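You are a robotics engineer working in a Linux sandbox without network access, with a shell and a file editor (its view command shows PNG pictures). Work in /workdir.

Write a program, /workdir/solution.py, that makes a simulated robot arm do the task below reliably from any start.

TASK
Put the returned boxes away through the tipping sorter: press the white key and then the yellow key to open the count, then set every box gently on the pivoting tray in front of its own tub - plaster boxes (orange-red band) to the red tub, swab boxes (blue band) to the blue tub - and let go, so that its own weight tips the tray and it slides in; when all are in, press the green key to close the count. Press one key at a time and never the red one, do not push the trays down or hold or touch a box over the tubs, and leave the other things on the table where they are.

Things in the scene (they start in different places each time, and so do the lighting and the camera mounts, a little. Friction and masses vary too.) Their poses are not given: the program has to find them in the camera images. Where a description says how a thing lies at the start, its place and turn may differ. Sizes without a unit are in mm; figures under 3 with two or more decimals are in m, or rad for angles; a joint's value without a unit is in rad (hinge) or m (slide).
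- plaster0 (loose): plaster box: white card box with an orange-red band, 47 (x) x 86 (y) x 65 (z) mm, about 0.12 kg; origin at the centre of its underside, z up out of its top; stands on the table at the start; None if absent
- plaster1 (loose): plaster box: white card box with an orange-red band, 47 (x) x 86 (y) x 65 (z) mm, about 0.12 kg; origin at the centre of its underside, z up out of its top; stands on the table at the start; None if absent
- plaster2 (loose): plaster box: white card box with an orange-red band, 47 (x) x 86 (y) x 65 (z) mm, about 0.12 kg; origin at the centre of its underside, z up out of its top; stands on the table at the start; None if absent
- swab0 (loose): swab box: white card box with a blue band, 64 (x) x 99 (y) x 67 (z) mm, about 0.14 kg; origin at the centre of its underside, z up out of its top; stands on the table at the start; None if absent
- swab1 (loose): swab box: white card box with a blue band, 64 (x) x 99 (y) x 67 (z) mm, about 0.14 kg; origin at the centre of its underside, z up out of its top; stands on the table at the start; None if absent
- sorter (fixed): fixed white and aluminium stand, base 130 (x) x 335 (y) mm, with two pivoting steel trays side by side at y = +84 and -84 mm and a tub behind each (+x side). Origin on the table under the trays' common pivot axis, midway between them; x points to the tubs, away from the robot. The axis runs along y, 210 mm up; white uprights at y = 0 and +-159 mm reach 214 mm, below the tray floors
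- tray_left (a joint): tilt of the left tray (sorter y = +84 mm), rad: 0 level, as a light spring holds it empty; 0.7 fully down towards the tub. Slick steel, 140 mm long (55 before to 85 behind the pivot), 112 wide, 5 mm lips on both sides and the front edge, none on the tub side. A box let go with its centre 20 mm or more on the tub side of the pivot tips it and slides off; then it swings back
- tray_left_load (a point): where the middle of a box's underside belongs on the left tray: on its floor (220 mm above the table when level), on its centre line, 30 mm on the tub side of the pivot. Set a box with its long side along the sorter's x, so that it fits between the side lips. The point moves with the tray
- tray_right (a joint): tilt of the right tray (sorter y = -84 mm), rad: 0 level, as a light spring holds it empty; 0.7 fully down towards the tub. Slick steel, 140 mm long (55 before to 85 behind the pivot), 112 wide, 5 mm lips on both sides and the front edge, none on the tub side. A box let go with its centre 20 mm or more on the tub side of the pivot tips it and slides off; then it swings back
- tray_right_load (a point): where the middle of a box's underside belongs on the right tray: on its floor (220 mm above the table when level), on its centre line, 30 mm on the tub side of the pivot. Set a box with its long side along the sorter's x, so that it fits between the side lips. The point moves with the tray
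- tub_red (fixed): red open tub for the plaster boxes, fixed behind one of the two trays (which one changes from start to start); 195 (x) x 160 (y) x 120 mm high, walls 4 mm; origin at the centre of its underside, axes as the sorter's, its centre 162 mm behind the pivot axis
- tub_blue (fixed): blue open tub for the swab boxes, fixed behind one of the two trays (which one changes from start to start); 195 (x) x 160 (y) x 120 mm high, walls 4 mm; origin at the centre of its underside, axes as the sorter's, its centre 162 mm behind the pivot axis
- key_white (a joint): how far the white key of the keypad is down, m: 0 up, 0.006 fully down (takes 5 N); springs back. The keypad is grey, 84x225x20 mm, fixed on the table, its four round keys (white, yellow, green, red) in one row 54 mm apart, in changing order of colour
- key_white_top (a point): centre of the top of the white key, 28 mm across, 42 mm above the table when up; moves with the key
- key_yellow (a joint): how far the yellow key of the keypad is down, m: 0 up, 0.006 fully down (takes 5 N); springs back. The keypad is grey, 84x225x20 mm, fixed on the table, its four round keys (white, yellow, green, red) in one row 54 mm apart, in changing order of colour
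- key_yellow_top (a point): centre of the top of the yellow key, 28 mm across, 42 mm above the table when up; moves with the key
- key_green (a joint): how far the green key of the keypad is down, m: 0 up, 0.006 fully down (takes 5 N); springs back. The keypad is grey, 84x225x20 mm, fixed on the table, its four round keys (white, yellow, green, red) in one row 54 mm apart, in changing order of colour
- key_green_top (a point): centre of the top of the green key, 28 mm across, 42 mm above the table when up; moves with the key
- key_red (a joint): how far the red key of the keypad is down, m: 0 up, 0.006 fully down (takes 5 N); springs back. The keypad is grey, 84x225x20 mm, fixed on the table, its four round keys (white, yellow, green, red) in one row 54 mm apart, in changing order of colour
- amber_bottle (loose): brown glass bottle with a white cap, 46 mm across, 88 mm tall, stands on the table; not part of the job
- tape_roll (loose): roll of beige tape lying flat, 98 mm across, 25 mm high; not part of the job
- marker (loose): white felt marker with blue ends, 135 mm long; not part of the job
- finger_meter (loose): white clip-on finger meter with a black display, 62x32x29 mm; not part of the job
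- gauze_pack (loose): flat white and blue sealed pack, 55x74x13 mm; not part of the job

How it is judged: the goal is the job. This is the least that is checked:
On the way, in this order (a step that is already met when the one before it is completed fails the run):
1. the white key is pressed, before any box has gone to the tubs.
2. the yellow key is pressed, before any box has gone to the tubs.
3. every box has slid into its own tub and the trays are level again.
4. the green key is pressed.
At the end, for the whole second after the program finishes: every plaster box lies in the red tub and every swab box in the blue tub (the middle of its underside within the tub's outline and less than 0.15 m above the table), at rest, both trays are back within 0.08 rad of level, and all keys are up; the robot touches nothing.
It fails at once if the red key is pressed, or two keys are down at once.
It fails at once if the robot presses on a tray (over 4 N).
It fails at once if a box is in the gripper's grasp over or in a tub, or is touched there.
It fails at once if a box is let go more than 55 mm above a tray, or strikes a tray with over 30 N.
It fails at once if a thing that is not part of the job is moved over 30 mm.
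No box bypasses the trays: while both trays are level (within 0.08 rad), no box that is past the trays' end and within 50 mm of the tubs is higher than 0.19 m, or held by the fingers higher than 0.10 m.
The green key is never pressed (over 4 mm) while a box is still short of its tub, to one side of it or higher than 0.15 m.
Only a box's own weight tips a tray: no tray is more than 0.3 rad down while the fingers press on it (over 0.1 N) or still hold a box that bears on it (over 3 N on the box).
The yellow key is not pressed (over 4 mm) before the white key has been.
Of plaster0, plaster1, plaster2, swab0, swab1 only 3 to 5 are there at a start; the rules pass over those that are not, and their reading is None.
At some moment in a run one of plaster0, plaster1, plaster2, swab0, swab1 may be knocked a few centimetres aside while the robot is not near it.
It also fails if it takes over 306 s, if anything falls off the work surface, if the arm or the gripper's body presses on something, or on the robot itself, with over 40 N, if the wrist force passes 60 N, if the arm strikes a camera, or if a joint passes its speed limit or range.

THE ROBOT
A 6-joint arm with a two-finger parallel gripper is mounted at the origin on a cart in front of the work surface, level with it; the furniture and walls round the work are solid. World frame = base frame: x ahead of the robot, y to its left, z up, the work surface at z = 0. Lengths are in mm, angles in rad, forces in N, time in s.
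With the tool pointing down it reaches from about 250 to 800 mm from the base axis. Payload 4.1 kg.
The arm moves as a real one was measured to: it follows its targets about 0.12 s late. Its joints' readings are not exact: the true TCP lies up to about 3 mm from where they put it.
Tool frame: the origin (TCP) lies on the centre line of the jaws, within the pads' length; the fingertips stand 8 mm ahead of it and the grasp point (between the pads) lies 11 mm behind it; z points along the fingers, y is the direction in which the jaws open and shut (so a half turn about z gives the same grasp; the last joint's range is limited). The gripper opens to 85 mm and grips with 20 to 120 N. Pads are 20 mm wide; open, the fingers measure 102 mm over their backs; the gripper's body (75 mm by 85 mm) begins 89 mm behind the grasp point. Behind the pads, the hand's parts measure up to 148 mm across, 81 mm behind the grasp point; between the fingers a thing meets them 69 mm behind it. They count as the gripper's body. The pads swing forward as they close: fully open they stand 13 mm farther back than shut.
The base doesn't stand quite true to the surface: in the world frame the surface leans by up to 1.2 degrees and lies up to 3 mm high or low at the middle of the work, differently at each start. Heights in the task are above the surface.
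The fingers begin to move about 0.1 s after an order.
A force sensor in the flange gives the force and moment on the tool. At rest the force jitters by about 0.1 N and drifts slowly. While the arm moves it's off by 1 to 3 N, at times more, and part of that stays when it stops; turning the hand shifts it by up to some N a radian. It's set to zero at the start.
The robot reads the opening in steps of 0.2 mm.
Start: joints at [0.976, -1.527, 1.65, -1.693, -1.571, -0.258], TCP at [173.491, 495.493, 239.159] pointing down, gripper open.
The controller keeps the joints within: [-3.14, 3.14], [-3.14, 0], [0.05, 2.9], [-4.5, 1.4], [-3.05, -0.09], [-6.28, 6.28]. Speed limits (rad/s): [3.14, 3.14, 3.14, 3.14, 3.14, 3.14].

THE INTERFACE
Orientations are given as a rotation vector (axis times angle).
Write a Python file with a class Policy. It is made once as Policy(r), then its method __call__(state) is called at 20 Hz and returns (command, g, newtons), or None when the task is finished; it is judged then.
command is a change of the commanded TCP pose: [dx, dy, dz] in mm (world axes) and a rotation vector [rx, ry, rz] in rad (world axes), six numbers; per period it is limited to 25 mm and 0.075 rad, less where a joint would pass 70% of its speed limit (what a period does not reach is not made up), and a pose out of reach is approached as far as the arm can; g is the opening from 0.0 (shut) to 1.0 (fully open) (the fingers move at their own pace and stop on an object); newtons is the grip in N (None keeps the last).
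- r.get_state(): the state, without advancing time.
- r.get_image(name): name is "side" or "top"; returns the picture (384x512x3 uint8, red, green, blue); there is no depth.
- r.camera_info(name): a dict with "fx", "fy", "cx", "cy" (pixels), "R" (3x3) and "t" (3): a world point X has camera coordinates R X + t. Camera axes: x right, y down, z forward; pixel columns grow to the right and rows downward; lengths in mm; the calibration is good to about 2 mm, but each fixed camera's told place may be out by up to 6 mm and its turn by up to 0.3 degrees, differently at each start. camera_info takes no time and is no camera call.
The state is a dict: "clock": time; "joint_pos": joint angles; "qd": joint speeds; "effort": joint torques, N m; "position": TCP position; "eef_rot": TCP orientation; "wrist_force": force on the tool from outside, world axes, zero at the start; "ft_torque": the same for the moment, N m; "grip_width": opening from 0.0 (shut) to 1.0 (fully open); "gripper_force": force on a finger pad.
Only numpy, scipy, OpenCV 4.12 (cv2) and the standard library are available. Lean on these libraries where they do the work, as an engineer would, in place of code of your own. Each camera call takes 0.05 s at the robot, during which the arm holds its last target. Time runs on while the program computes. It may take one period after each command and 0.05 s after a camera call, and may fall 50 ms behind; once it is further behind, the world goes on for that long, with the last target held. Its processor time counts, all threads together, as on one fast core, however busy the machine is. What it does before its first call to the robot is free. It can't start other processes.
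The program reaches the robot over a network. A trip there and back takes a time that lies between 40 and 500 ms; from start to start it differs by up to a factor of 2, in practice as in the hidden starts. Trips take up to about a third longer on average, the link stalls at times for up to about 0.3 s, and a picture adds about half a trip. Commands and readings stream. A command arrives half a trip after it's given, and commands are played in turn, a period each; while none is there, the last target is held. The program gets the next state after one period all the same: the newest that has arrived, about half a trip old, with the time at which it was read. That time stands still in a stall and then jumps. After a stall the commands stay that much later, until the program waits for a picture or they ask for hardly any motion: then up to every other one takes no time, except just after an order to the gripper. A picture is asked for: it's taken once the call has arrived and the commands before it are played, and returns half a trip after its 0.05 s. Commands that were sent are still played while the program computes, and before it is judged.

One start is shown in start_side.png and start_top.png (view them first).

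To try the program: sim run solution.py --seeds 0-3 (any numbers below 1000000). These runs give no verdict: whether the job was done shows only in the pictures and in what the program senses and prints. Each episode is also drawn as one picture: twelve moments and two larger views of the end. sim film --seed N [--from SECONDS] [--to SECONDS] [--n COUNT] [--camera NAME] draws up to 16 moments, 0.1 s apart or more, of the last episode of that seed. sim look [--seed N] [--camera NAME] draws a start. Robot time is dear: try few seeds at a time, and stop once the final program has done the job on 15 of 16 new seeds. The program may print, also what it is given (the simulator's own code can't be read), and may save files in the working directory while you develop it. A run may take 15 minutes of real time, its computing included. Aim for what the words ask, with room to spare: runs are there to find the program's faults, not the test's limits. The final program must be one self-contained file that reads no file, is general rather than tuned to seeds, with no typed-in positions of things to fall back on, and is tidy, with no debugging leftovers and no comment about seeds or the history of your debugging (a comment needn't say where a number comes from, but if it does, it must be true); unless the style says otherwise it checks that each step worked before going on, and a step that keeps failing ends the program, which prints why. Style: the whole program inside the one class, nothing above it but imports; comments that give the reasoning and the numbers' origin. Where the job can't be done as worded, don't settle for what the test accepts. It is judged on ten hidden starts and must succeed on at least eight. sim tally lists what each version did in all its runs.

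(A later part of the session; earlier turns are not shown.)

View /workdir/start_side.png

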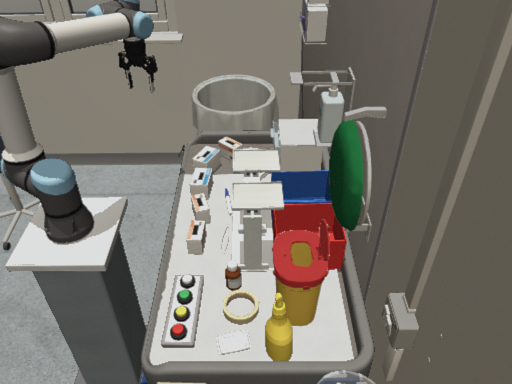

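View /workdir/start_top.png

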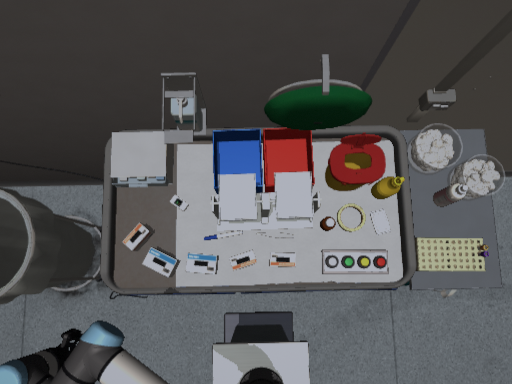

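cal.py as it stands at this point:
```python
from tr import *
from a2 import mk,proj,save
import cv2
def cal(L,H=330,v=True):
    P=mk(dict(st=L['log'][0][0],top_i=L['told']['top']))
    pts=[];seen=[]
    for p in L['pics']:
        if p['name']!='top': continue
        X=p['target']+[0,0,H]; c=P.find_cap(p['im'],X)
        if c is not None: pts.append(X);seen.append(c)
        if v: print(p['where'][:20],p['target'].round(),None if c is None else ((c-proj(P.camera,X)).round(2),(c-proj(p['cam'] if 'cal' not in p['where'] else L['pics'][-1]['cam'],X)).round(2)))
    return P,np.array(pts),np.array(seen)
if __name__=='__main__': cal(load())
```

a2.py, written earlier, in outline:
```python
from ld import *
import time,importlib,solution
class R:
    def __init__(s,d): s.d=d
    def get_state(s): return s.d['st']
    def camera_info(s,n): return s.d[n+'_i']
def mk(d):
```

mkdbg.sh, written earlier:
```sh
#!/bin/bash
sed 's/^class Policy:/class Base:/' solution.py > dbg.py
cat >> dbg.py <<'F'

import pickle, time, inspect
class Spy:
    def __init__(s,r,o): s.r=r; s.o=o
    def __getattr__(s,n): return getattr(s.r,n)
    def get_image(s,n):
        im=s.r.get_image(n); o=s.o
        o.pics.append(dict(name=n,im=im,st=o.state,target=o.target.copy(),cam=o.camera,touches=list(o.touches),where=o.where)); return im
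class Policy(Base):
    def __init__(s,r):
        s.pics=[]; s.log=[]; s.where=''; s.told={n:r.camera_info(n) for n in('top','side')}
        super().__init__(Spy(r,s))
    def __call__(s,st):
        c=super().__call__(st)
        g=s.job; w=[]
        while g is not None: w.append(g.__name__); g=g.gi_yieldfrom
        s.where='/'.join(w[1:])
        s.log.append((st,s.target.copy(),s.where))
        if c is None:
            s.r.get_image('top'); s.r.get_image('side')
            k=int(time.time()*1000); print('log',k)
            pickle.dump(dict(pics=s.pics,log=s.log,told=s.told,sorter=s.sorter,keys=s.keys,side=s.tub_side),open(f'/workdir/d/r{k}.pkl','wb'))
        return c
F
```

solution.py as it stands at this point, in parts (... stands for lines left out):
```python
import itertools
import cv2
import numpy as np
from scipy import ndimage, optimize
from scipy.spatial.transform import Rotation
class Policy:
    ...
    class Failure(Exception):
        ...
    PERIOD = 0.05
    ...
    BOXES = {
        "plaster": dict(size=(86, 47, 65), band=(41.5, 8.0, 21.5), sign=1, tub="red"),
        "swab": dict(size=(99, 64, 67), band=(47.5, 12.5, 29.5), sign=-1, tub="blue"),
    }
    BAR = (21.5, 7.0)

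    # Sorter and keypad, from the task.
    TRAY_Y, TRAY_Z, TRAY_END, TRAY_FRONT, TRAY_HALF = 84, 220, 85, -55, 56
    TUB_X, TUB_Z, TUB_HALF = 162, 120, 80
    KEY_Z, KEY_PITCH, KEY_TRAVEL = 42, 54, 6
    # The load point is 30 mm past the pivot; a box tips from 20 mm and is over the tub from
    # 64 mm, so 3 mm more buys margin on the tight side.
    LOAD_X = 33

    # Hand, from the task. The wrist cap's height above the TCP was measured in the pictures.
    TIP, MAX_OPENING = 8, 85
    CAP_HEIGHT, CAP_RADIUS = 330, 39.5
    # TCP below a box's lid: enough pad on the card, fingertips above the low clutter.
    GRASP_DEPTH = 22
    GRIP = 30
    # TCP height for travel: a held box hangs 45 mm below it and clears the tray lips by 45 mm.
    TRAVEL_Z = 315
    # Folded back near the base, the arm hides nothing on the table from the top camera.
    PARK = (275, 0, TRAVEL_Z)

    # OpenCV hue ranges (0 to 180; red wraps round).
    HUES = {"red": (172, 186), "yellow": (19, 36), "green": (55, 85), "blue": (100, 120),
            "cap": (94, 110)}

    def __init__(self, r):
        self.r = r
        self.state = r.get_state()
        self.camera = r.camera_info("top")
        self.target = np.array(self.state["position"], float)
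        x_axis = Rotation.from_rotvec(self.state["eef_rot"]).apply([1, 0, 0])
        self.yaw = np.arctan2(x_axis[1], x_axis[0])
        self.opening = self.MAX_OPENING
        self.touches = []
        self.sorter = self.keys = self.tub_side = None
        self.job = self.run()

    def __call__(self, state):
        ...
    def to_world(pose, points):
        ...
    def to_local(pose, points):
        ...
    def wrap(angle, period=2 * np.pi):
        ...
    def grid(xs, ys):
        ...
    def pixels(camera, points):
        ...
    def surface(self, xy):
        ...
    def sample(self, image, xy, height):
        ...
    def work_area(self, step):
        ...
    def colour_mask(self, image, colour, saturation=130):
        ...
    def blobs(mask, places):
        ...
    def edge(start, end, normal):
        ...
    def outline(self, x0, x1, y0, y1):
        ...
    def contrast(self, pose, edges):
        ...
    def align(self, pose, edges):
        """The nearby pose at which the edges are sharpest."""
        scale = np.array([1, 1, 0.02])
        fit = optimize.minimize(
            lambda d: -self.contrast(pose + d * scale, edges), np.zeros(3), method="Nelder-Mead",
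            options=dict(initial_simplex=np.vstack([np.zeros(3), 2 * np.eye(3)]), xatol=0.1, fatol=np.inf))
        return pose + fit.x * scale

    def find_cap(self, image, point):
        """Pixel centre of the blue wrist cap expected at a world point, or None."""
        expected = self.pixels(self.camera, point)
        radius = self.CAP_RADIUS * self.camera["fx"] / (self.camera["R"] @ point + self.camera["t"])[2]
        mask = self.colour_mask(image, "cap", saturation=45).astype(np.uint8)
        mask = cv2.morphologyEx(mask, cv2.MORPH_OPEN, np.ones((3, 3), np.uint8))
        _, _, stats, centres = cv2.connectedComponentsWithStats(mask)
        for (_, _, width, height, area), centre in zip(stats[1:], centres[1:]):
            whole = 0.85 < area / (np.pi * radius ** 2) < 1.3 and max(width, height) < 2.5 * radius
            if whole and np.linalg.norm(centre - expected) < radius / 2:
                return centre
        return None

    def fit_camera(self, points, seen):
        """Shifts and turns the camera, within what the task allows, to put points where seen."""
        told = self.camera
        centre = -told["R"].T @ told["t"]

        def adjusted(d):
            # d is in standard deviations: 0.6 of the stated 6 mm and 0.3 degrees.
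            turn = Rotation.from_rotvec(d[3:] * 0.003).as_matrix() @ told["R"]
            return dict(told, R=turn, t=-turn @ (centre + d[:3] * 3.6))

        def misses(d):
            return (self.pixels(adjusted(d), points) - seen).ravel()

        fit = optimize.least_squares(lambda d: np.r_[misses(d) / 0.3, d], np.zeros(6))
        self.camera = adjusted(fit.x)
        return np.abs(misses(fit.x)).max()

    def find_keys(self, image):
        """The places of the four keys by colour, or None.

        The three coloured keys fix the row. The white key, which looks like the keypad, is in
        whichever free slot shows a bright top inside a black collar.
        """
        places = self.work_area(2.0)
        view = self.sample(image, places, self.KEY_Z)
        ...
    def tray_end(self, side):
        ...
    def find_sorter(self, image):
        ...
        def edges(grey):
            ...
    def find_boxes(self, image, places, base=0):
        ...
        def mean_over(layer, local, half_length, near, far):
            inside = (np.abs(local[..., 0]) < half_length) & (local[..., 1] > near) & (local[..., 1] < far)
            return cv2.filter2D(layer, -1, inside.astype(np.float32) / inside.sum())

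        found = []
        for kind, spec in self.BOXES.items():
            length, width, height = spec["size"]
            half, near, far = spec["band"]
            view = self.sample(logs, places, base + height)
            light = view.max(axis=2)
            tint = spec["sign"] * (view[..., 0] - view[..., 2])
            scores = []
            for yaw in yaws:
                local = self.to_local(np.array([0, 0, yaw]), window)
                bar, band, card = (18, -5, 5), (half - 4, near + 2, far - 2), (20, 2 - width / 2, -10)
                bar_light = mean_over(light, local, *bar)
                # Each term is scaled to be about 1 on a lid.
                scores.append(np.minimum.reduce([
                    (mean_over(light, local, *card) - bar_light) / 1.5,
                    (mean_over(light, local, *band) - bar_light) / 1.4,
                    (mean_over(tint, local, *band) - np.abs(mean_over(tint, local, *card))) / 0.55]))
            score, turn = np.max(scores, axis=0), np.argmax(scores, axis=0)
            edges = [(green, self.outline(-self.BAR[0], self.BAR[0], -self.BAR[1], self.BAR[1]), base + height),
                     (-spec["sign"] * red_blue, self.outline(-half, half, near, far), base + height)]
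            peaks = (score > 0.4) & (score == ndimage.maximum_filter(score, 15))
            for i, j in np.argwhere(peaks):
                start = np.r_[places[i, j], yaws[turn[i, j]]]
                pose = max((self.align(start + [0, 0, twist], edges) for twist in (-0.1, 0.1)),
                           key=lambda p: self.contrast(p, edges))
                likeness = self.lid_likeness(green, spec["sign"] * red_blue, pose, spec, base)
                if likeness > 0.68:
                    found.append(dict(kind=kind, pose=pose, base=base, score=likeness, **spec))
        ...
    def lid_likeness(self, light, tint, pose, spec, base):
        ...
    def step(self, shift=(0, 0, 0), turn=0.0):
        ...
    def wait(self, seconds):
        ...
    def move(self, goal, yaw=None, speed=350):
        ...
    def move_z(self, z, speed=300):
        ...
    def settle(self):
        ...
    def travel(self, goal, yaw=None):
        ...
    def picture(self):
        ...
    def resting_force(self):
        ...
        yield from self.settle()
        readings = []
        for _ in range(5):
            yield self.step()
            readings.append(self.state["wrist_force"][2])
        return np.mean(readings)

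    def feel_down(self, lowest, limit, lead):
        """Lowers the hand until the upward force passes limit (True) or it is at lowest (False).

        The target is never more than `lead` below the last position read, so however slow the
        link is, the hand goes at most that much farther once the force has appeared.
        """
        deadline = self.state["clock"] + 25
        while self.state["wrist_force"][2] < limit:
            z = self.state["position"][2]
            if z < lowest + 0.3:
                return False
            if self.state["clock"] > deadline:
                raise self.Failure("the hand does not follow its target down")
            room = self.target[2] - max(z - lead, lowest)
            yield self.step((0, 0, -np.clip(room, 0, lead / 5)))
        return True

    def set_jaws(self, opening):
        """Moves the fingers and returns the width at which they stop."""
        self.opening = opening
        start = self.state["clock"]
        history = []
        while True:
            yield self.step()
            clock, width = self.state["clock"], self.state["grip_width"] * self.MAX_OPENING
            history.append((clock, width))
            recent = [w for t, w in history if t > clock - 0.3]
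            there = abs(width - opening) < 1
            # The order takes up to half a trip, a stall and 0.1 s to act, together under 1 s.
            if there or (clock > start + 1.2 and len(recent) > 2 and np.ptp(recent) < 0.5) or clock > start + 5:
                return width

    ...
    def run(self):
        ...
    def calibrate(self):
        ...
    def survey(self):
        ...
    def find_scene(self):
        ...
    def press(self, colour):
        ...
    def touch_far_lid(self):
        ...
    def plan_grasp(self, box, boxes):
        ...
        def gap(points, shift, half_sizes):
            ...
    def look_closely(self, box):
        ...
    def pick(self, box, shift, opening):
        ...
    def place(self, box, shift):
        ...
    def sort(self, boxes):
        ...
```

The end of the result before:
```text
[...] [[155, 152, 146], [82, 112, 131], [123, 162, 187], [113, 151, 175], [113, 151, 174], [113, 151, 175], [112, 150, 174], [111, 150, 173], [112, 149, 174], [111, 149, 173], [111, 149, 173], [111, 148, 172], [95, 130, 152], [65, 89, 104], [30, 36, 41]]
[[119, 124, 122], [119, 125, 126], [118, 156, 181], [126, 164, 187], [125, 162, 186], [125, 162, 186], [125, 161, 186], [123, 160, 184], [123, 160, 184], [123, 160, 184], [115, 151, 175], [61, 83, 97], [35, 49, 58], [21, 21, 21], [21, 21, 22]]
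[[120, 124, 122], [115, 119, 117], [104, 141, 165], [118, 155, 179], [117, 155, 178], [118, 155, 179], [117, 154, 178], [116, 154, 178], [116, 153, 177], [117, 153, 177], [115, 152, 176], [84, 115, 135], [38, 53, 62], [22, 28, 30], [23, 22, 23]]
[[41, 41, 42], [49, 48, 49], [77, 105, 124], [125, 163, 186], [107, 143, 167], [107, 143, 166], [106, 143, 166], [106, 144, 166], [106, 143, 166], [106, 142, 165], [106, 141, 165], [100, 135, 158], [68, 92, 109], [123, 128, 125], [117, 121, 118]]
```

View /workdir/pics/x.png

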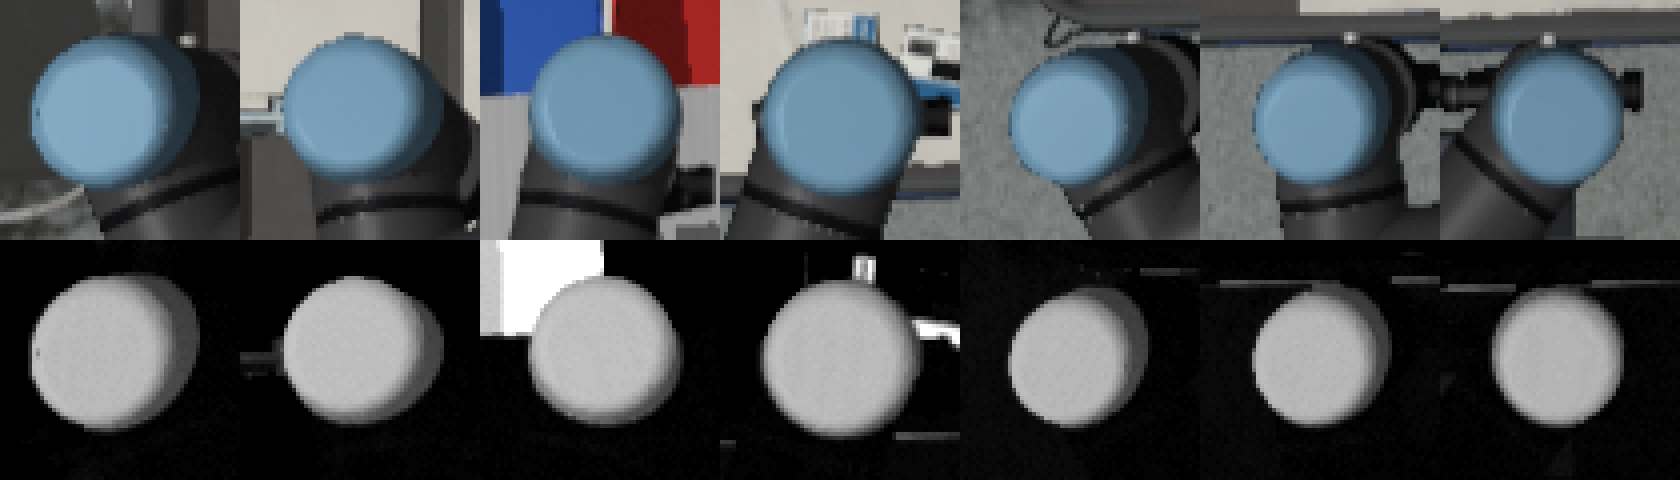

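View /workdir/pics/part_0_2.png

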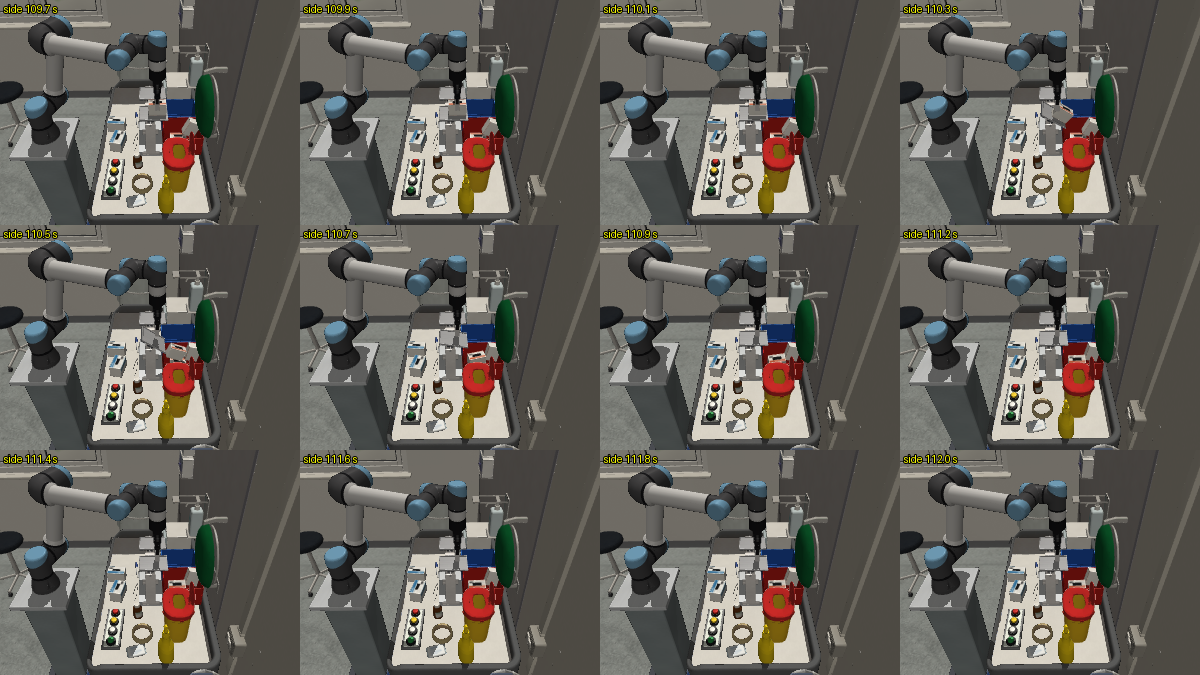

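```bash
cd /workdir; python3 - <<'E'
s=open('solution.py').read()
a=s.index('    def find_cap('); b=s.index('    def fit_camera(')
s=s[:a]+'''    def find_cap(self, image, point):
        """Pixel centre of the pale blue wrist cap expected at a world point, or None.

        Only the half of its outline that faces away from the camera's foot point is a circle;
        on the other side the cap's skirt shows.
        """
        expected = self.pixels(self.camera, point)
        radius = self.CAP_RADIUS * self.camera["fx"] / (self.camera["R"] @ point + self.camera["t"])[2]
        outward = self.pixels(self.camera, point + [0, 0, 1]) - expected
        # The camera's error (under 6 pixels) is much less than the cap's radius, so the expected
        # pixel shows the cap's own colour, which tells it from the deeper blue of tub and bands.
        u, v = expected.round().astype(int)
        hsv = cv2.cvtColor(image, cv2.COLOR_RGB2HSV).astype(float)
        hue, sat, _ = np.median(hsv[v - 3:v + 4, u - 3:u + 4], axis=(0, 1))
        mask = (np.abs(hsv[..., 0] - hue) < 8) & (hsv[..., 1] > 0.72 * sat) & (hsv[..., 1] < 1.4 * sat)
        mask = cv2.morphologyEx(mask.astype(np.uint8), cv2.MORPH_OPEN, np.ones((3, 3), np.uint8))
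        contours, _ = cv2.findContours(mask, cv2.RETR_EXTERNAL, cv2.CHAIN_APPROX_NONE)
        rims = [c[:, 0].astype(float) for c in contours if cv2.pointPolygonTest(c, expected, False) > 0]
        if not rims:
            return None
        circle = np.r_[expected, radius]
        for reach in (7, 2):
            spokes = rims[0] - circle[:2]
            lengths = np.linalg.norm(spokes, axis=1)
            arc = rims[0][(spokes @ outward > -0.2 * lengths * np.linalg.norm(outward))
                          & (np.abs(lengths - circle[2]) < reach)]
            if len(arc) < 2.2 * radius:
                return None
            circle = optimize.least_squares(lambda c: np.linalg.norm(arc - c[:2], axis=1) - c[2],
                                            circle, loss="soft_l1", f_scale=0.5).x
        return circle[:2] if abs(circle[2] - radius) < 1.5 else None

'''+s[b:]
s=s.replace('''    HUES = {"red": (172, 186), "yellow": (19, 36), "green": (55, 85), "blue": (100, 120),
            "cap": (94, 110)}''','''    HUES = {"red": (172, 186), "yellow": (19, 36), "green": (55, 85), "blue": (100, 120)}''')
s=s.replace('''    # The load point is 30 mm past the pivot; a box tips from 20 mm and is over the tub from
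    # 64 mm, so 3 mm more buys margin on the tight side.
    LOAD_X = 33
''','''    LOAD_X = 30
''')
s=s.replace("CAP_HEIGHT, CAP_RADIUS = 330, 39.5","CAP_HEIGHT, CAP_RADIUS = 345, 39")
s=s.replace("self.sorter = self.keys = self.tub_side = None\n","self.sorter = self.keys = self.tub_side = None\n        self.tray_offset = None\n")
s=s.replace("found.append(dict(kind=kind, pose=pose, base=base, score=likeness, **spec))","found.append(dict(kind=kind, pose=pose, base=base, **spec))")
s=s.replace('''                likeness = self.lid_likeness(green, spec["sign"] * red_blue, pose, spec, base)
                if likeness > 0.68:
''','''                # Lids correlate at about 0.9, lookalikes (keys, tub walls) at under 0.6.
                if self.lid_likeness(green, spec["sign"] * red_blue, pose, spec, base) > 0.68:
''')
a=s.index('    def feel_down('); b=s.index('    def set_jaws(')
s=s[:a]+'''    def feel_down(self, lowest, limit, lead, speed):
        """Lowers the hand until the upward force passes limit (True) or it is at lowest (False).

        The target is never more than `lead` below the last position read, so however slow the
        link is, the hand goes at most that much farther once the force has appeared. Against
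        something hard that adds a measured 10 to 17 N per mm.
        """
        deadline = self.state["clock"] + 40
        while self.state["wrist_force"][2] < limit:
            z = self.state["position"][2]
            if z < lowest + 0.4:
                return False
            if self.state["clock"] > deadline:
                raise self.Failure("the hand does not follow its target down")
            room = self.target[2] - max(z - lead, lowest)
            yield self.step((0, 0, -np.clip(room, 0, speed * self.PERIOD)))
        return True

'''+s[b:]
a=s.index('    def set_jaws(')
s=s[:a]+'''    def jaw_width(self):
        return self.state["grip_width"] * self.MAX_OPENING

    def set_jaws(self, opening):
        """Moves the fingers and returns the width at which they stop."""
        self.opening = opening
        start = still_since = self.state["clock"]
        width = self.jaw_width()
        while abs(self.jaw_width() - opening) > 1:
            yield self.step()
            now = self.state["clock"]
            if abs(self.jaw_width() - width) > 0.5:
                width, still_since = self.jaw_width(), now
            # A slow link with a stall can take 1 s to get the fingers moving at all.
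            if now > start + 1.2 and now > still_since + 0.3:
                break
        return self.jaw_width()

    # ------------------------------------------------------------------ the job

    def run(self):
        yield from self.calibrate()
        yield from self.find_fixtures()
        yield from self.press("white")
        yield from self.press("yellow")
        yield from self.touch_far_lid()
        # Now that the table's height is known, the same sight lines give truer places.
        empty_trays = yield from self.find_fixtures()
        count = yield from self.sort(empty_trays)
        yield from self.press("green")
        yield from self.move_z(self.TRAVEL_Z)
        yield from self.settle()
        print(f"Done at {self.state['clock']:.0f} s: {count} boxes put away, count closed.")

    def calibrate(self):
        """Shows the wrist cap to the top camera at places spread over the work.

        As told, the camera may be 14 mm out on the table (6 mm plus 0.3 degrees at 1.45 m),
        more than the 10 mm left on each side of a swab box by the open jaws. Two heights help
        to tell a shifted camera from a turned one; the low row passes over boxes and keys only.
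        """
        low, high = 140, self.TRAVEL_Z
        points, seen = [], []
        for goal in ((360, 330, high), (360, 330, low), (360, 120, low), (360, -120, low), (360, -300, low),
                     (360, -300, high), (540, -200, high), (540, 200, high)):
            yield from self.move(goal, 0.0)
            image = yield from self.picture()
            point = self.target + [0, 0, self.CAP_HEIGHT]
            centre = self.find_cap(image, point)
            if centre is not None:
                points.append(point)
                seen.append(centre)
        if len(points) < 3:
            raise self.Failure("the wrist was not found in the top camera")
        worst = self.fit_camera(np.array(points), np.array(seen))
        if worst > 2:
            raise self.Failure(f"the camera fit leaves {worst:.1f} pixels unexplained")

    def overview(self):
        """A picture with the arm parked and the jaws open, so that shadows always fall alike."""
        if self.target[2] < self.TRAVEL_Z - 1:
            yield from self.move_z(self.TRAVEL_Z)
        self.opening = self.MAX_OPENING
        if np.linalg.norm(self.target - self.PARK) > 1:
            yield from self.move(self.PARK, 0.0)
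        return (yield from self.picture())

    def boxes_on_table(self, image):
        """Boxes stand in front of the sorter or beside it, not beyond the trays' ends."""
        places = self.work_area(3.0)
        return self.find_boxes(image, places[places[:, 0, 0] < self.sorter[0] + self.TRAY_END])

    def boxes_near(self, image, xy, base=0):
        return self.find_boxes(image, self.grid(np.arange(-75, 76, 3.0), np.arange(-75, 76, 3.0)) + xy, base)

    def find_fixtures(self):
        """Finds the keys and the sorter, and returns the picture they were found in."""
        for _ in range(3):
            image = yield from self.overview()
            self.keys, sorter = self.find_keys(image), self.find_sorter(image)
            if self.keys and sorter:
                self.sorter, self.tub_side = sorter
                return image
        raise self.Failure("the keypad or the sorter was not found")

    def press(self, colour):
        """Presses a key to its stop with the shut fingertips, and lets it up again.

        A key takes 2 N within the first third of its travel and 5 N at its stop. If the force
        runs from 2 to 7 N in less than 2.5 mm, the fingers were on something else.
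        """
        for attempt in range(3):
            if attempt:
                yield from self.find_fixtures()
            xy = self.keys[colour]
            top = self.surface(xy) + self.KEY_Z + self.TIP
            self.opening = 0
            # The only time the hand is low here, it is already just above the keypad.
            if self.target[2] < self.TRAY_Z:
                yield from self.move((*xy, top + 35))
            else:
                yield from self.travel((*xy, top + 35), 0.0)
            yield from self.set_jaws(0)
            # Until it has been touched, the table under the keypad may be 12 mm higher than thought.
            yield from self.move_z(top + (6 if self.touches else 14))
            zero = yield from self.resting_force()
            yield from self.feel_down(top - 22, zero + 2, lead=1.5, speed=6)
            yielding = self.state["position"][2]
            stopped = yield from self.feel_down(top - 22, zero + 7, lead=0.6, speed=2)
            bottom = self.state["position"][2]
            yield from self.wait(0.3)
            yield from self.move_z(top + 35, speed=100)
            if stopped and yielding - bottom > 2.5:
                self.touches.append((*xy, bottom - self.TIP + self.KEY_TRAVEL - self.KEY_Z))
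                return
        raise self.Failure(f"the {colour} key did not give way under the fingers")

    def touch_far_lid(self):
        """Touches the lid of the box farthest from the keys, to learn how the table leans."""
        for _ in range(3):
            boxes = self.boxes_on_table((yield from self.overview()))
            if not boxes:
                continue
            box = max(boxes, key=lambda b: np.linalg.norm(b["pose"][:2] - self.keys["white"]))
            xy, height = box["pose"][:2], box["size"][2]
            top = self.surface(xy) + height + self.TIP
            self.opening = 0
            yield from self.travel((*xy, top + 18), self.wrap(box["pose"][2], np.pi))
            zero = yield from self.resting_force()
            if (yield from self.feel_down(top - 18, zero + 3, lead=1.2, speed=5)):
                self.touches.append((*xy, self.state["position"][2] - self.TIP - height))
                return
        raise self.Failure("no box was found on the table")

    def sort(self, empty_trays):
        """Puts the boxes away one by one and returns how many there were.

        The table is looked at afresh each time, since a box may have been knocked aside.
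        """
        count, expected, failed = 0, 0, []
        while len(failed) < 4:
            image, stranded = yield from self.check_trays(empty_trays)
            if stranded:
                # It stood too near the pivot to tip the tray: set it on the load point again.
                failed.append(stranded["pose"][:2])
                if (yield from self.pick(stranded, 0, self.MAX_OPENING)):
                    yield from self.place(stranded, 0)
                continue
            boxes = self.boxes_on_table(image)
            if len(boxes) < expected:
                boxes = self.boxes_on_table((yield from self.overview()))
            if not boxes:
                if expected:
                    raise self.Failure(f"{expected} box(es) neither put away nor standing on the table")
                return count
            expected = max(expected, len(boxes))
            box, shift, opening = self.choose_grasp(boxes, failed)
            if not (yield from self.still_there(box, shift, opening)):
                failed.append(box["pose"][:2])
            elif (yield from self.pick(box, shift, opening)) and (yield from self.place(box, shift)):
                count, expected = count + 1, expected - 1
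            else:
                failed.append(self.grasp_pose(box, shift)[0])
        raise self.Failure("four tries to move a box have failed")

    def check_trays(self, empty_trays):
        """Makes sure both trays look as they did empty and level.

        Returns the picture and, if a box stands on a level tray short of tipping it, that box.
        """
        floor = self.grid(np.arange(self.TRAY_FRONT + 5, self.TRAY_END - 4, 3.0),
                          np.arange(5 - self.TRAY_HALF, self.TRAY_HALF - 4, 3.0))
        for _ in range(4):
            image = yield from self.overview()
            blocked = []
            for tub, side in self.tub_side.items():
                places = self.to_world(self.sorter, floor + (0, side * self.TRAY_Y))
                before, now = (self.sample(i, places, self.TRAY_Z).astype(float) for i in (empty_trays, image))
                change = np.abs(now * np.median(before) / np.median(now) - before).max(axis=2)
                # A box covers a quarter of a tray or more; a tipped tray uncovers the tub.
                if (change > 35).mean() > 0.06:
                    blocked.append(tub)
                    for box in self.boxes_near(image, places.mean(axis=(0, 1)), self.TRAY_Z):
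                        if self.to_local(self.sorter, box["pose"][:2])[0] < self.LOAD_X - 5:
                            return image, box
            if not blocked:
                return image, None
            yield from self.wait(1.5)
        raise self.Failure(f"the tray at the {blocked[0]} tub is not clear and level, "
                           "and a box over a tub may not be touched")

    def grasp_pose(self, box, shift):
        """Place and yaw of the hand for a grasp `shift` from the box's middle, along its length.

        Off the middle, the yaw is the one that keeps the fingers on the robot's side on the tray.
        """
        yaw = box["pose"][2]
        yaw = self.wrap(yaw + np.pi * (shift > 0)) if shift else self.wrap(yaw, np.pi)
        return self.to_world(box["pose"], (shift, 0)), yaw

    def choose_grasp(self, boxes, failed):
        """The box that can be taken across its width with most room: (box, shift, opening).

        The fingers must clear the other boxes and the keys, and the hand the sorter. More than
        12 mm of room earns nothing; leaving the middle or repeating a failed try costs.
        """
        def rim(pose, x0, x1, half_width):
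            return self.to_world(pose, self.outline(x0, x1, -half_width, half_width).mean(axis=0))

        def gap(points, hand, half_sizes):
            return (np.abs(self.to_local(hand, points)) - half_sizes).max(axis=1).min()

        # The outer uprights stand at 159 mm and are taken as 18 mm thick.
        sorter = rim(self.sorter, self.TRAY_FRONT, self.TRAY_END, 168)
        keys = [rim(np.r_[xy, 0], -16, 16, 16) for xy in self.keys.values()]
        plans = []
        for box in boxes:
            low = np.vstack(keys + [rim(b["pose"], -b["size"][0] / 2, b["size"][0] / 2, b["size"][1] / 2)
                                    for b in boxes if b is not box])
            for shift, spare in itertools.product((0, -10, 10, -20, 20), (12, 9, 6)):
                hand = np.r_[self.grasp_pose(box, shift)]
                opening = min(box["size"][1] + 2 * spare, self.MAX_OPENING)
                # Half sizes: a finger with its link, the hand's widest parts, the gripper's body.
                room = min(spare, gap(low, hand, (12, opening / 2 + 13)),
                           gap(sorter, hand, (20, 74)), gap(sorter, hand, (43, 43)))
                repeats = sum(np.linalg.norm(hand[:2] - xy) < 5 for xy in failed)
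                plans.append((room - abs(shift) / 10 - 6 * repeats, box, shift, opening))
        return max(plans, key=lambda plan: plan[0])[1:]

    def still_there(self, box, shift, opening):
        """Takes a last look with the hand waiting beside the box, on the robot's side of it."""
        def seen(image):
            return any(b["kind"] == box["kind"] and np.linalg.norm(b["pose"][:2] - box["pose"][:2]) < 4
                       for b in self.boxes_near(image, box["pose"][:2]))

        (x, y), yaw = self.grasp_pose(box, shift)
        self.opening = opening
        yield from self.travel((max(x - 125, self.PARK[0]), y, 145), yaw)
        # If it is not seen from here, the arm may merely be hiding it.
        return seen((yield from self.picture())) or seen((yield from self.overview()))

    def pick(self, box, shift, opening):
        """Grasps a box and lifts it a little. False, with the hand empty, if that went wrong."""
        _, width, height = box["size"]
        xy, yaw = self.grasp_pose(box, shift)
        lid = self.surface(xy) + box["base"] + height
        self.opening = opening
        yield from self.move((*xy, max(self.target[2], lid + 40)), yaw)
        yield from self.move_z(lid + 12)
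        zero = yield from self.resting_force()
        if (yield from self.feel_down(lid - self.GRASP_DEPTH, zero + 4, lead=2.5, speed=12)):
            return False
        yield from self.settle()
        if abs((yield from self.set_jaws(0)) - width) > 5:
            yield from self.set_jaws(opening)
            return False
        yield from self.move_z(self.target[2] + 20, speed=100)
        return True

    def place(self, box, shift):
        """Sets the held box on its tray's load point and lets go. False if it was lost on the way."""
        _, width, height = box["size"]
        xy = self.to_world(self.sorter, (self.LOAD_X - abs(shift), self.tub_side[box["tub"]] * self.TRAY_Y))
        seat = self.surface(xy) + self.TRAY_Z + height - self.GRASP_DEPTH
        # The first box finds the trays' true height, so the later ones can start lower.
        offset, margin = (0, 9) if self.tray_offset is None else (self.tray_offset, 5)
        yield from self.travel((*xy, seat + offset + margin), self.sorter[2])
        zero = yield from self.resting_force()
        if abs(self.jaw_width() - width) > 5:
            return False
        # The box spans the pivot, so the tray is firm under it. Stopping at 0.9 N, at 1 mm/s,
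        # leaves little more than the box's own weight on the tray. Sensor noise can reach that
        # level too, so the force has to be still there at rest.
        while (yield from self.feel_down(seat + offset - 9, zero + 0.9, lead=0.5, speed=1)):
            if (yield from self.resting_force()) > zero + 0.9:
                self.tray_offset = self.target[2] - seat
                break
        yield from self.set_jaws(self.MAX_OPENING)
        # The box slides out between the open fingers in about half a second.
        yield from self.wait(1.0)
        return True
'''
open('solution.py','w').write(s)
E
sed -i 's/H=330/H=345/' cal.py; python3 cal.py | cut -c1-90; python3 -c "
from a2 import *
L=pickle.load(open(sorted(glob.glob('d/c*.pkl'))[-1],'rb'))
for d in [L[1],L[4],L[5]]:
    P=mk(d);p=d['st']['position']+[0,0,345];print(P.find_cap(d['top'],p)-proj(P.camera,p))"
```

```text
calibrate/picture/se [400. 300. 315.] (array([ 0.06, -1.61]), array([1.35, 0.83]))
calibrate/picture/se [560. 200. 315.] (array([ 0.65, -1.07]), array([1.28, 1.74]))
calibrate/picture/se [560.  -0. 315.] None
calibrate/picture/se [ 560. -200.  315.] None
calibrate/picture/se [ 400. -250.  315.] None
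calibrate/picture/se [380.   0. 315.] (array([ 0.35, -1.18]), array([0.53, 0.69]))
find_scene/picture/s [275.   0. 315.] (array([-0.38, -1.27]), array([-0.02,  0.24]))
find_scene/survey/tr [275.   0. 315.] (array([-0.36, -1.21]), array([0.01, 0.29]))
touch_far_lid/survey [275.   0. 315.] (array([-0.39, -1.23]), array([-0.02,  0.27]))
sort/survey/picture/ [275.  -0. 315.] (array([-0.39, -1.23]), array([-0.02,  0.27]))
sort/look_closely/pi [286. 311. 150.] (array([-0.18, -1.12]), array([0.94, 0.74]))
sort/survey/picture/ [275.   0. 315.] (array([-0.38, -1.23]), array([-0.01,  0.27]))
sort/look_closely/pi [292. 170. 150.] (array([ 0.08, -1.13]), array([0.83, 0.54]))
sort/survey/picture/ [275.  -0. 315.] (array([-0.38, -1.23]), array([-0.01,  0.27]))
sort/look_closely/pi [404. 411. 150.] (array([ 0.02, -1.43]), array([1.23, 0.84]))
sort/survey/picture/ [275.   0. 315.] (array([-0.39, -1.25]), array([-0.02,  0.25]))
sort/look_closely/pi [275.  55. 150.] (array([-0.12, -1.28]), array([0.36, 0.19]))
sort/survey/picture/ [275.  -0. 315.] (array([-0.38, -1.23]), array([-0.02,  0.27]))
sort/look_closely/pi [295. -80. 150.] (array([-0.99, -1.17]), array([-0.9 ,  0.16]))
sort/survey/picture/ [275.  -0. 315.] (array([-0.36, -1.27]), array([0.  , 0.23]))
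 [ 417. -378.  315.] None
[ 0.7213664  -1.69844277]
[-0.50877424 -0.84066941]
[-0.9988786  -0.59199207]
```

```bash
cd /workdir; cat > v.py <<'E'
from cal import *
L=load();P,_,_=cal(L,v=False);r=[];r2=[]
for p in [L['pics'][i] for i in (0,1,2,3,4,5,6,12,14,18,20)]:
    X=p['target']+[0,0,345];e=proj(P.camera,X);u,v=e.round().astype(int); im=p['im'][v-25:v+25,u-25:u+25]
    hsv=cv2.cvtColor(im,cv2.COLOR_RGB2HSV).astype(float);hue,sat,_=np.median(hsv[22:29,22:29],axis=(0,1))
    m=((np.abs(hsv[...,0]-hue)<8)&(hsv[...,1]>.72*sat)&(hsv[...,1]<1.4*sat)).astype(np.uint8)*255
    a=cv2.resize(im,None,fx=6,fy=6,interpolation=0);b=cv2.resize(np.dstack([m]*3),None,fx=6,fy=6,interpolation=0)
    rad=39*415.16/(P.camera['R']@X+P.camera['t'])[2]
    for q in(a,b):cv2.circle(q,tuple(((e+[0,-1.2]-[u-25,v-25]+.5)*6).astype(int)),int(rad*6),(255,0,0),1)
    r.append(np.vstack([a,b]))
r.append(r[0]*0)
save('x',np.vstack([np.hstack(r[:6]),np.hstack(r[6:])]))
E
python3 v.py
```

View /workdir/pics/x.png

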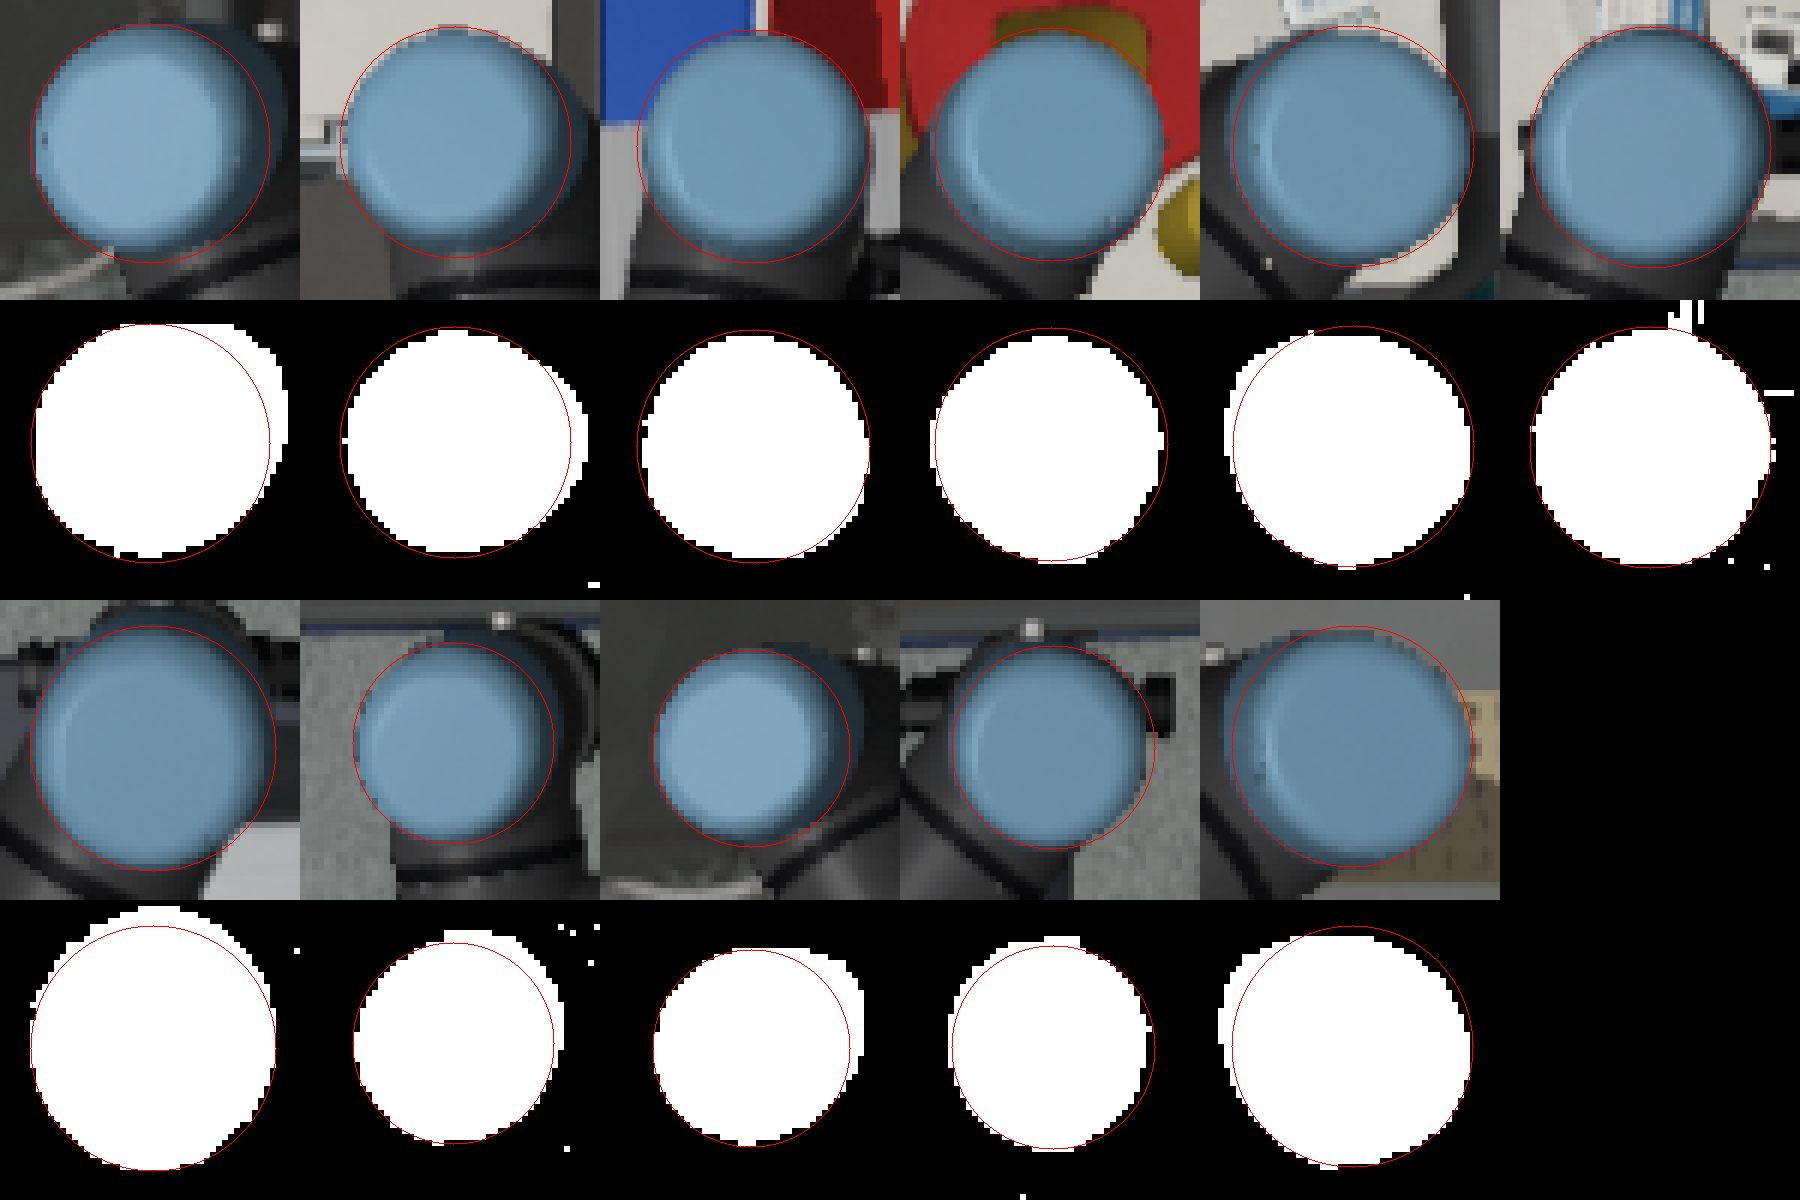

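```bash
cd /workdir; sed -i 's/CAP_HEIGHT, CAP_RADIUS = 345, 39/CAP_HEIGHT, CAP_RADIUS = 340, 37/' solution.py; sed -i 's/H=345/H=340/' cal.py; python3 cal.py | cut -c1-70 | grep -v survey
cat > rep.py <<'E'
from cal import *
import sys,itertools
def rep(L):
    log=L['log']; last=log[-1][0]['clock']
    print('T',round(last),'sorter',L['sorter'].round(2),'touch',np.round([t[2] for t in L['pics'][-1]['touches']],1))
    out=[]
    for w,g in itertools.groupby(log,lambda e:(e[2].split('/')+[''])[1] if e[2].startswith('sort') else e[2].split('/')[0]):
        g=list(g)
        if w in('place','pick','press','touch_far_lid'):
            i=[k for k,e in enumerate(g) if 'feel' in e[2]]
            if not i: out.append(w+' nofeel'); continue
            z0=g[i[0]][0]['wrist_force'][2]; pk=max(e[0]['wrist_force'][2] for e in g[i[0]:])-z0
            out.append(f"{w} {g[0][0]['clock']:.0f}s F{pk:.1f} d{g[i[0]][0]['position'][2]-g[i[-1]][0]['position'][2]:.1f}"+(f" w{g[-1][0]['grip_width']*85:.0f}" if w=='pick' else ''))
    print('  ',' | '.join(out))
    P=mk(dict(st=log[0][0],top_i=L['told']['top'])); cam=L['pics'][-1]['cam']; res=[]
    for p in L['pics']:
        if 'calib' in p['where']:
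            X=p['target']+[0,0,P.CAP_HEIGHT];c=P.find_cap(p['im'],X); res.append(None if c is None else (c-proj(cam,X)).round(1).tolist())
    o=lambda c:-c['R'].T@c['t']
    print('   cap',res,'dcam',(o(cam)-o(L['told']['top'])).round(1))
    P.camera=cam;P.sorter=L['sorter'];prev=None
    for p in L['pics']:
        if p['where'].startswith(('sort/check','touch_far')):
            P.touches=L['pics'][-1]['touches'];B=P.boxes_on_table(p['im'])
            if prev:
                for b in B:
                    d=min(np.linalg.norm(b['pose'][:2]-q['pose'][:2]) for q in prev)
                    if d>3: print('   moved',b['kind'],round(d),'by',round(p['st']['clock']))
            prev=B
if __name__=='__main__':
    n=int(sys.argv[1]);ims=[]
    for i in range(-n,0):
        L=load(i);print(sorted(glob.glob('d/r*.pkl'))[i]);rep(L)
        ims.append(np.vstack([cv2.resize(L['pics'][-2]['im'][105:300,100:410],None,fx=1.6,fy=1.6,interpolation=2)[:,:480],cv2.resize(L['pics'][-1]['im'][130:280,210:370],None,fx=3,fy=3,interpolation=2)]))
    while len(ims)%4: ims.append(ims[0]*0)
    save('x',np.vstack([np.hstack(ims[k:k+4]) for k in range(0,len(ims),4)]))
E
./mkdbg.sh; sim run dbg.py --seeds 4-7; python3 rep.py 4
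```

View /workdir/pics/x.png

```text
calibrate/picture/se [400. 300. 315.] (array([-0.95, -1.66]), array([0
calibrate/picture/se [560. 200. 315.] (array([-0.03, -1.6 ]), array([0
calibrate/picture/se [560.  -0. 315.] (array([ 0.01, -1.71]), array([-
calibrate/picture/se [ 560. -200.  315.] (array([ 0.32, -1.31]), array
calibrate/picture/se [ 400. -250.  315.] (array([ 1.07, -0.82]), array
calibrate/picture/se [380.   0. 315.] (array([ 0.26, -1.2 ]), array([0
find_scene/picture/s [275.   0. 315.] (array([-0.46, -0.93]), array([-
sort/look_closely/pi [286. 311. 150.] (array([-0.93, -0.89]), array([0
sort/look_closely/pi [292. 170. 150.] (array([-0.35, -0.93]), array([0
sort/look_closely/pi [404. 411. 150.] (array([-0.92, -1.47]), array([0
sort/look_closely/pi [275.  55. 150.] (array([-0.29, -1.05]), array([0
sort/look_closely/pi [295. -80. 150.] (array([-0.86, -0.99]), array([-
 [ 417. -378.  315.] (array([ 1.4 , -0.64]), array([0.08, 0.73]))
seed 4: ran (162.59 s, 6.04 s of it while the program computed)
  peaks (forces smoothed over 0.04 s; joint_speed as a share of its limit): {'wrist_N': 13.62, 'joint_speed': 0.68}
  printed:
    Done at 161 s: 4 boxes put away, count closed.
    log 1799222597357
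seed 5: ran (185.17 s, 7.7 s of it while the program computed)
  peaks (forces smoothed over 0.04 s; joint_speed as a share of its limit): {'wrist_N': 12.77, 'joint_speed': 0.58}
  printed:
    Done at 183 s: 5 boxes put away, count closed.
    log 1799222623089
seed 6: ran (177.6 s, 6.37 s of it while the program computed)
  peaks (forces smoothed over 0.04 s; joint_speed as a share of its limit): {'wrist_N': 13.65, 'joint_speed': 0.55}
  printed:
    Done at 176 s: 5 boxes put away, count closed.
    log 1799222616049
seed 7: ran (176.61 s, 6.99 s of it while the program computed)
  peaks (forces smoothed over 0.04 s; joint_speed as a share of its limit): {'wrist_N': 13.71, 'joint_speed': 0.4}
  printed:
    Done at 175 s: 5 boxes put away, count closed.
    log 1799222603100
seed 4 drawn, picture: /workdir/pics/film_20_4.png
seed 5 drawn, picture: /workdir/pics/film_20_5.png
seed 6 drawn, picture: /workdir/pics/film_20_6.png
seed 7 drawn, picture: /workdir/pics/film_20_7.png
4 run
d/r1799222597357.pkl
T 161 sorter [ 6.0804e+02  1.7990e+01 -5.0000e-02] touch [6.9 6.5 3.5 7.2]
   press 15s F11.9 d13.5 | touch_far_lid 31s F0.4 d14.1 | pick 50s F5.3 d33.4 w45 | place 57s F2.2 d8.8 | pick 78s F5.0 d33.3 w45 | place 86s F2.2 d4.6 | pick 103s F3.9 d33.4 w45 | place 111s F2.3 d5.6 | pick 130s F30.3 d33.4 w62 | place 137s F2.0 d3.7 | press 149s F9.9 d11.8
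   cap [[-0.3, -0.1], [0.1, -0.1], [0.3, 0.1], [-0.9, -0.2], [0.4, 0.1], [0.2, 0.1], [-0.2, 0.0], [0.5, 0.0]] dcam [ 3.4 -1.   3.5]
d/r1799222603100.pkl
T 175 sorter [ 5.9844e+02  4.0800e+00 -3.0000e-02] touch [-2.4 -4.   6.  -4.8]
   press 14s F12.4 d24.0 | touch_far_lid 30s F0.3 d13.9 | pick 48s F4.8 d33.6 w45 | place 54s F2.3 d6.1 | pick 73s F4.8 d33.2 w45 | place 79s F2.4 d5.1 | pick 98s F3.7 d33.2 w45 | place 105s F2.1 d5.1 | pick 122s F9.5 d33.2 w62 | place 129s F2.6 d4.1 | pick 145s F7.6 d33.3 w62 | place 152s F1.9 d3.2 | press 164s F10.6 d12.0
   cap [[-0.4, 0.1], [0.3, -0.1], [0.2, 0.0], [-0.9, -0.3], [0.1, -0.2], [0.3, 0.2], [0.2, -0.1], [0.3, 0.3]] dcam [ 3.8  1.2 -0.1]
d/r1799222616049.pkl
T 176 sorter [607.02  47.65   0.  ] touch [4.8 4.5 6.6 4.7]
   press 14s F12.4 d15.4 | touch_far_lid 31s F0.3 d12.9 | pick 50s F7.1 d33.5 w46 | place 57s F2.0 d9.3 | pick 77s F4.7 d33.2 w45 | place 84s F2.1 d5.1 | pick 99s F8.1 d33.5 w45 | place 107s F2.5 d4.9 | pick 123s F5.1 d33.2 w62 | place 130s F2.4 d5.2 | pick 147s F6.0 d33.3 w62 | place 154s F2.3 d3.2 | press 165s F11.5 d11.8
   cap [[-0.4, 0.0], [0.3, -0.1], [0.3, 0.3], [-0.5, -0.2], [-0.2, -0.0], [0.4, 0.0], [-0.0, -0.0], [0.2, -0.0]] dcam [ 1.2  1.8 -2.7]
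d/r1799222623089.pkl
T 183 sorter [ 6.0264e+02  4.0430e+01 -2.0000e-02] touch [-4.9 -5.7  5.8 -6.5]
   press 14s F11.8 d25.6 | touch_far_lid 32s F1.4 d14.1 | pick 51s F24.8 d33.3 w45 | place 58s F2.3 d9.1 | pick 80s F3.9 d33.2 w45 | place 87s F2.0 d3.9 | pick 102s F6.6 d33.3 w62 | place 109s F2.0 d5.5 | pick 129s F9.2 d33.3 w45 | place 135s F2.2 d2.9 | pick 151s F8.1 d33.2 w62 | place 158s F1.9 d6.0 | press 171s F9.6 d12.0
   cap [[-0.4, -0.1], [-0.1, -0.0], [1.0, -0.2], [-0.8, 0.1], [0.2, 0.1], [-0.1, 0.0], [-0.0, 0.1], [0.2, 0.2]] dcam [ 1.4 -0.7  3.8]
   moved swab 40 by 76
```

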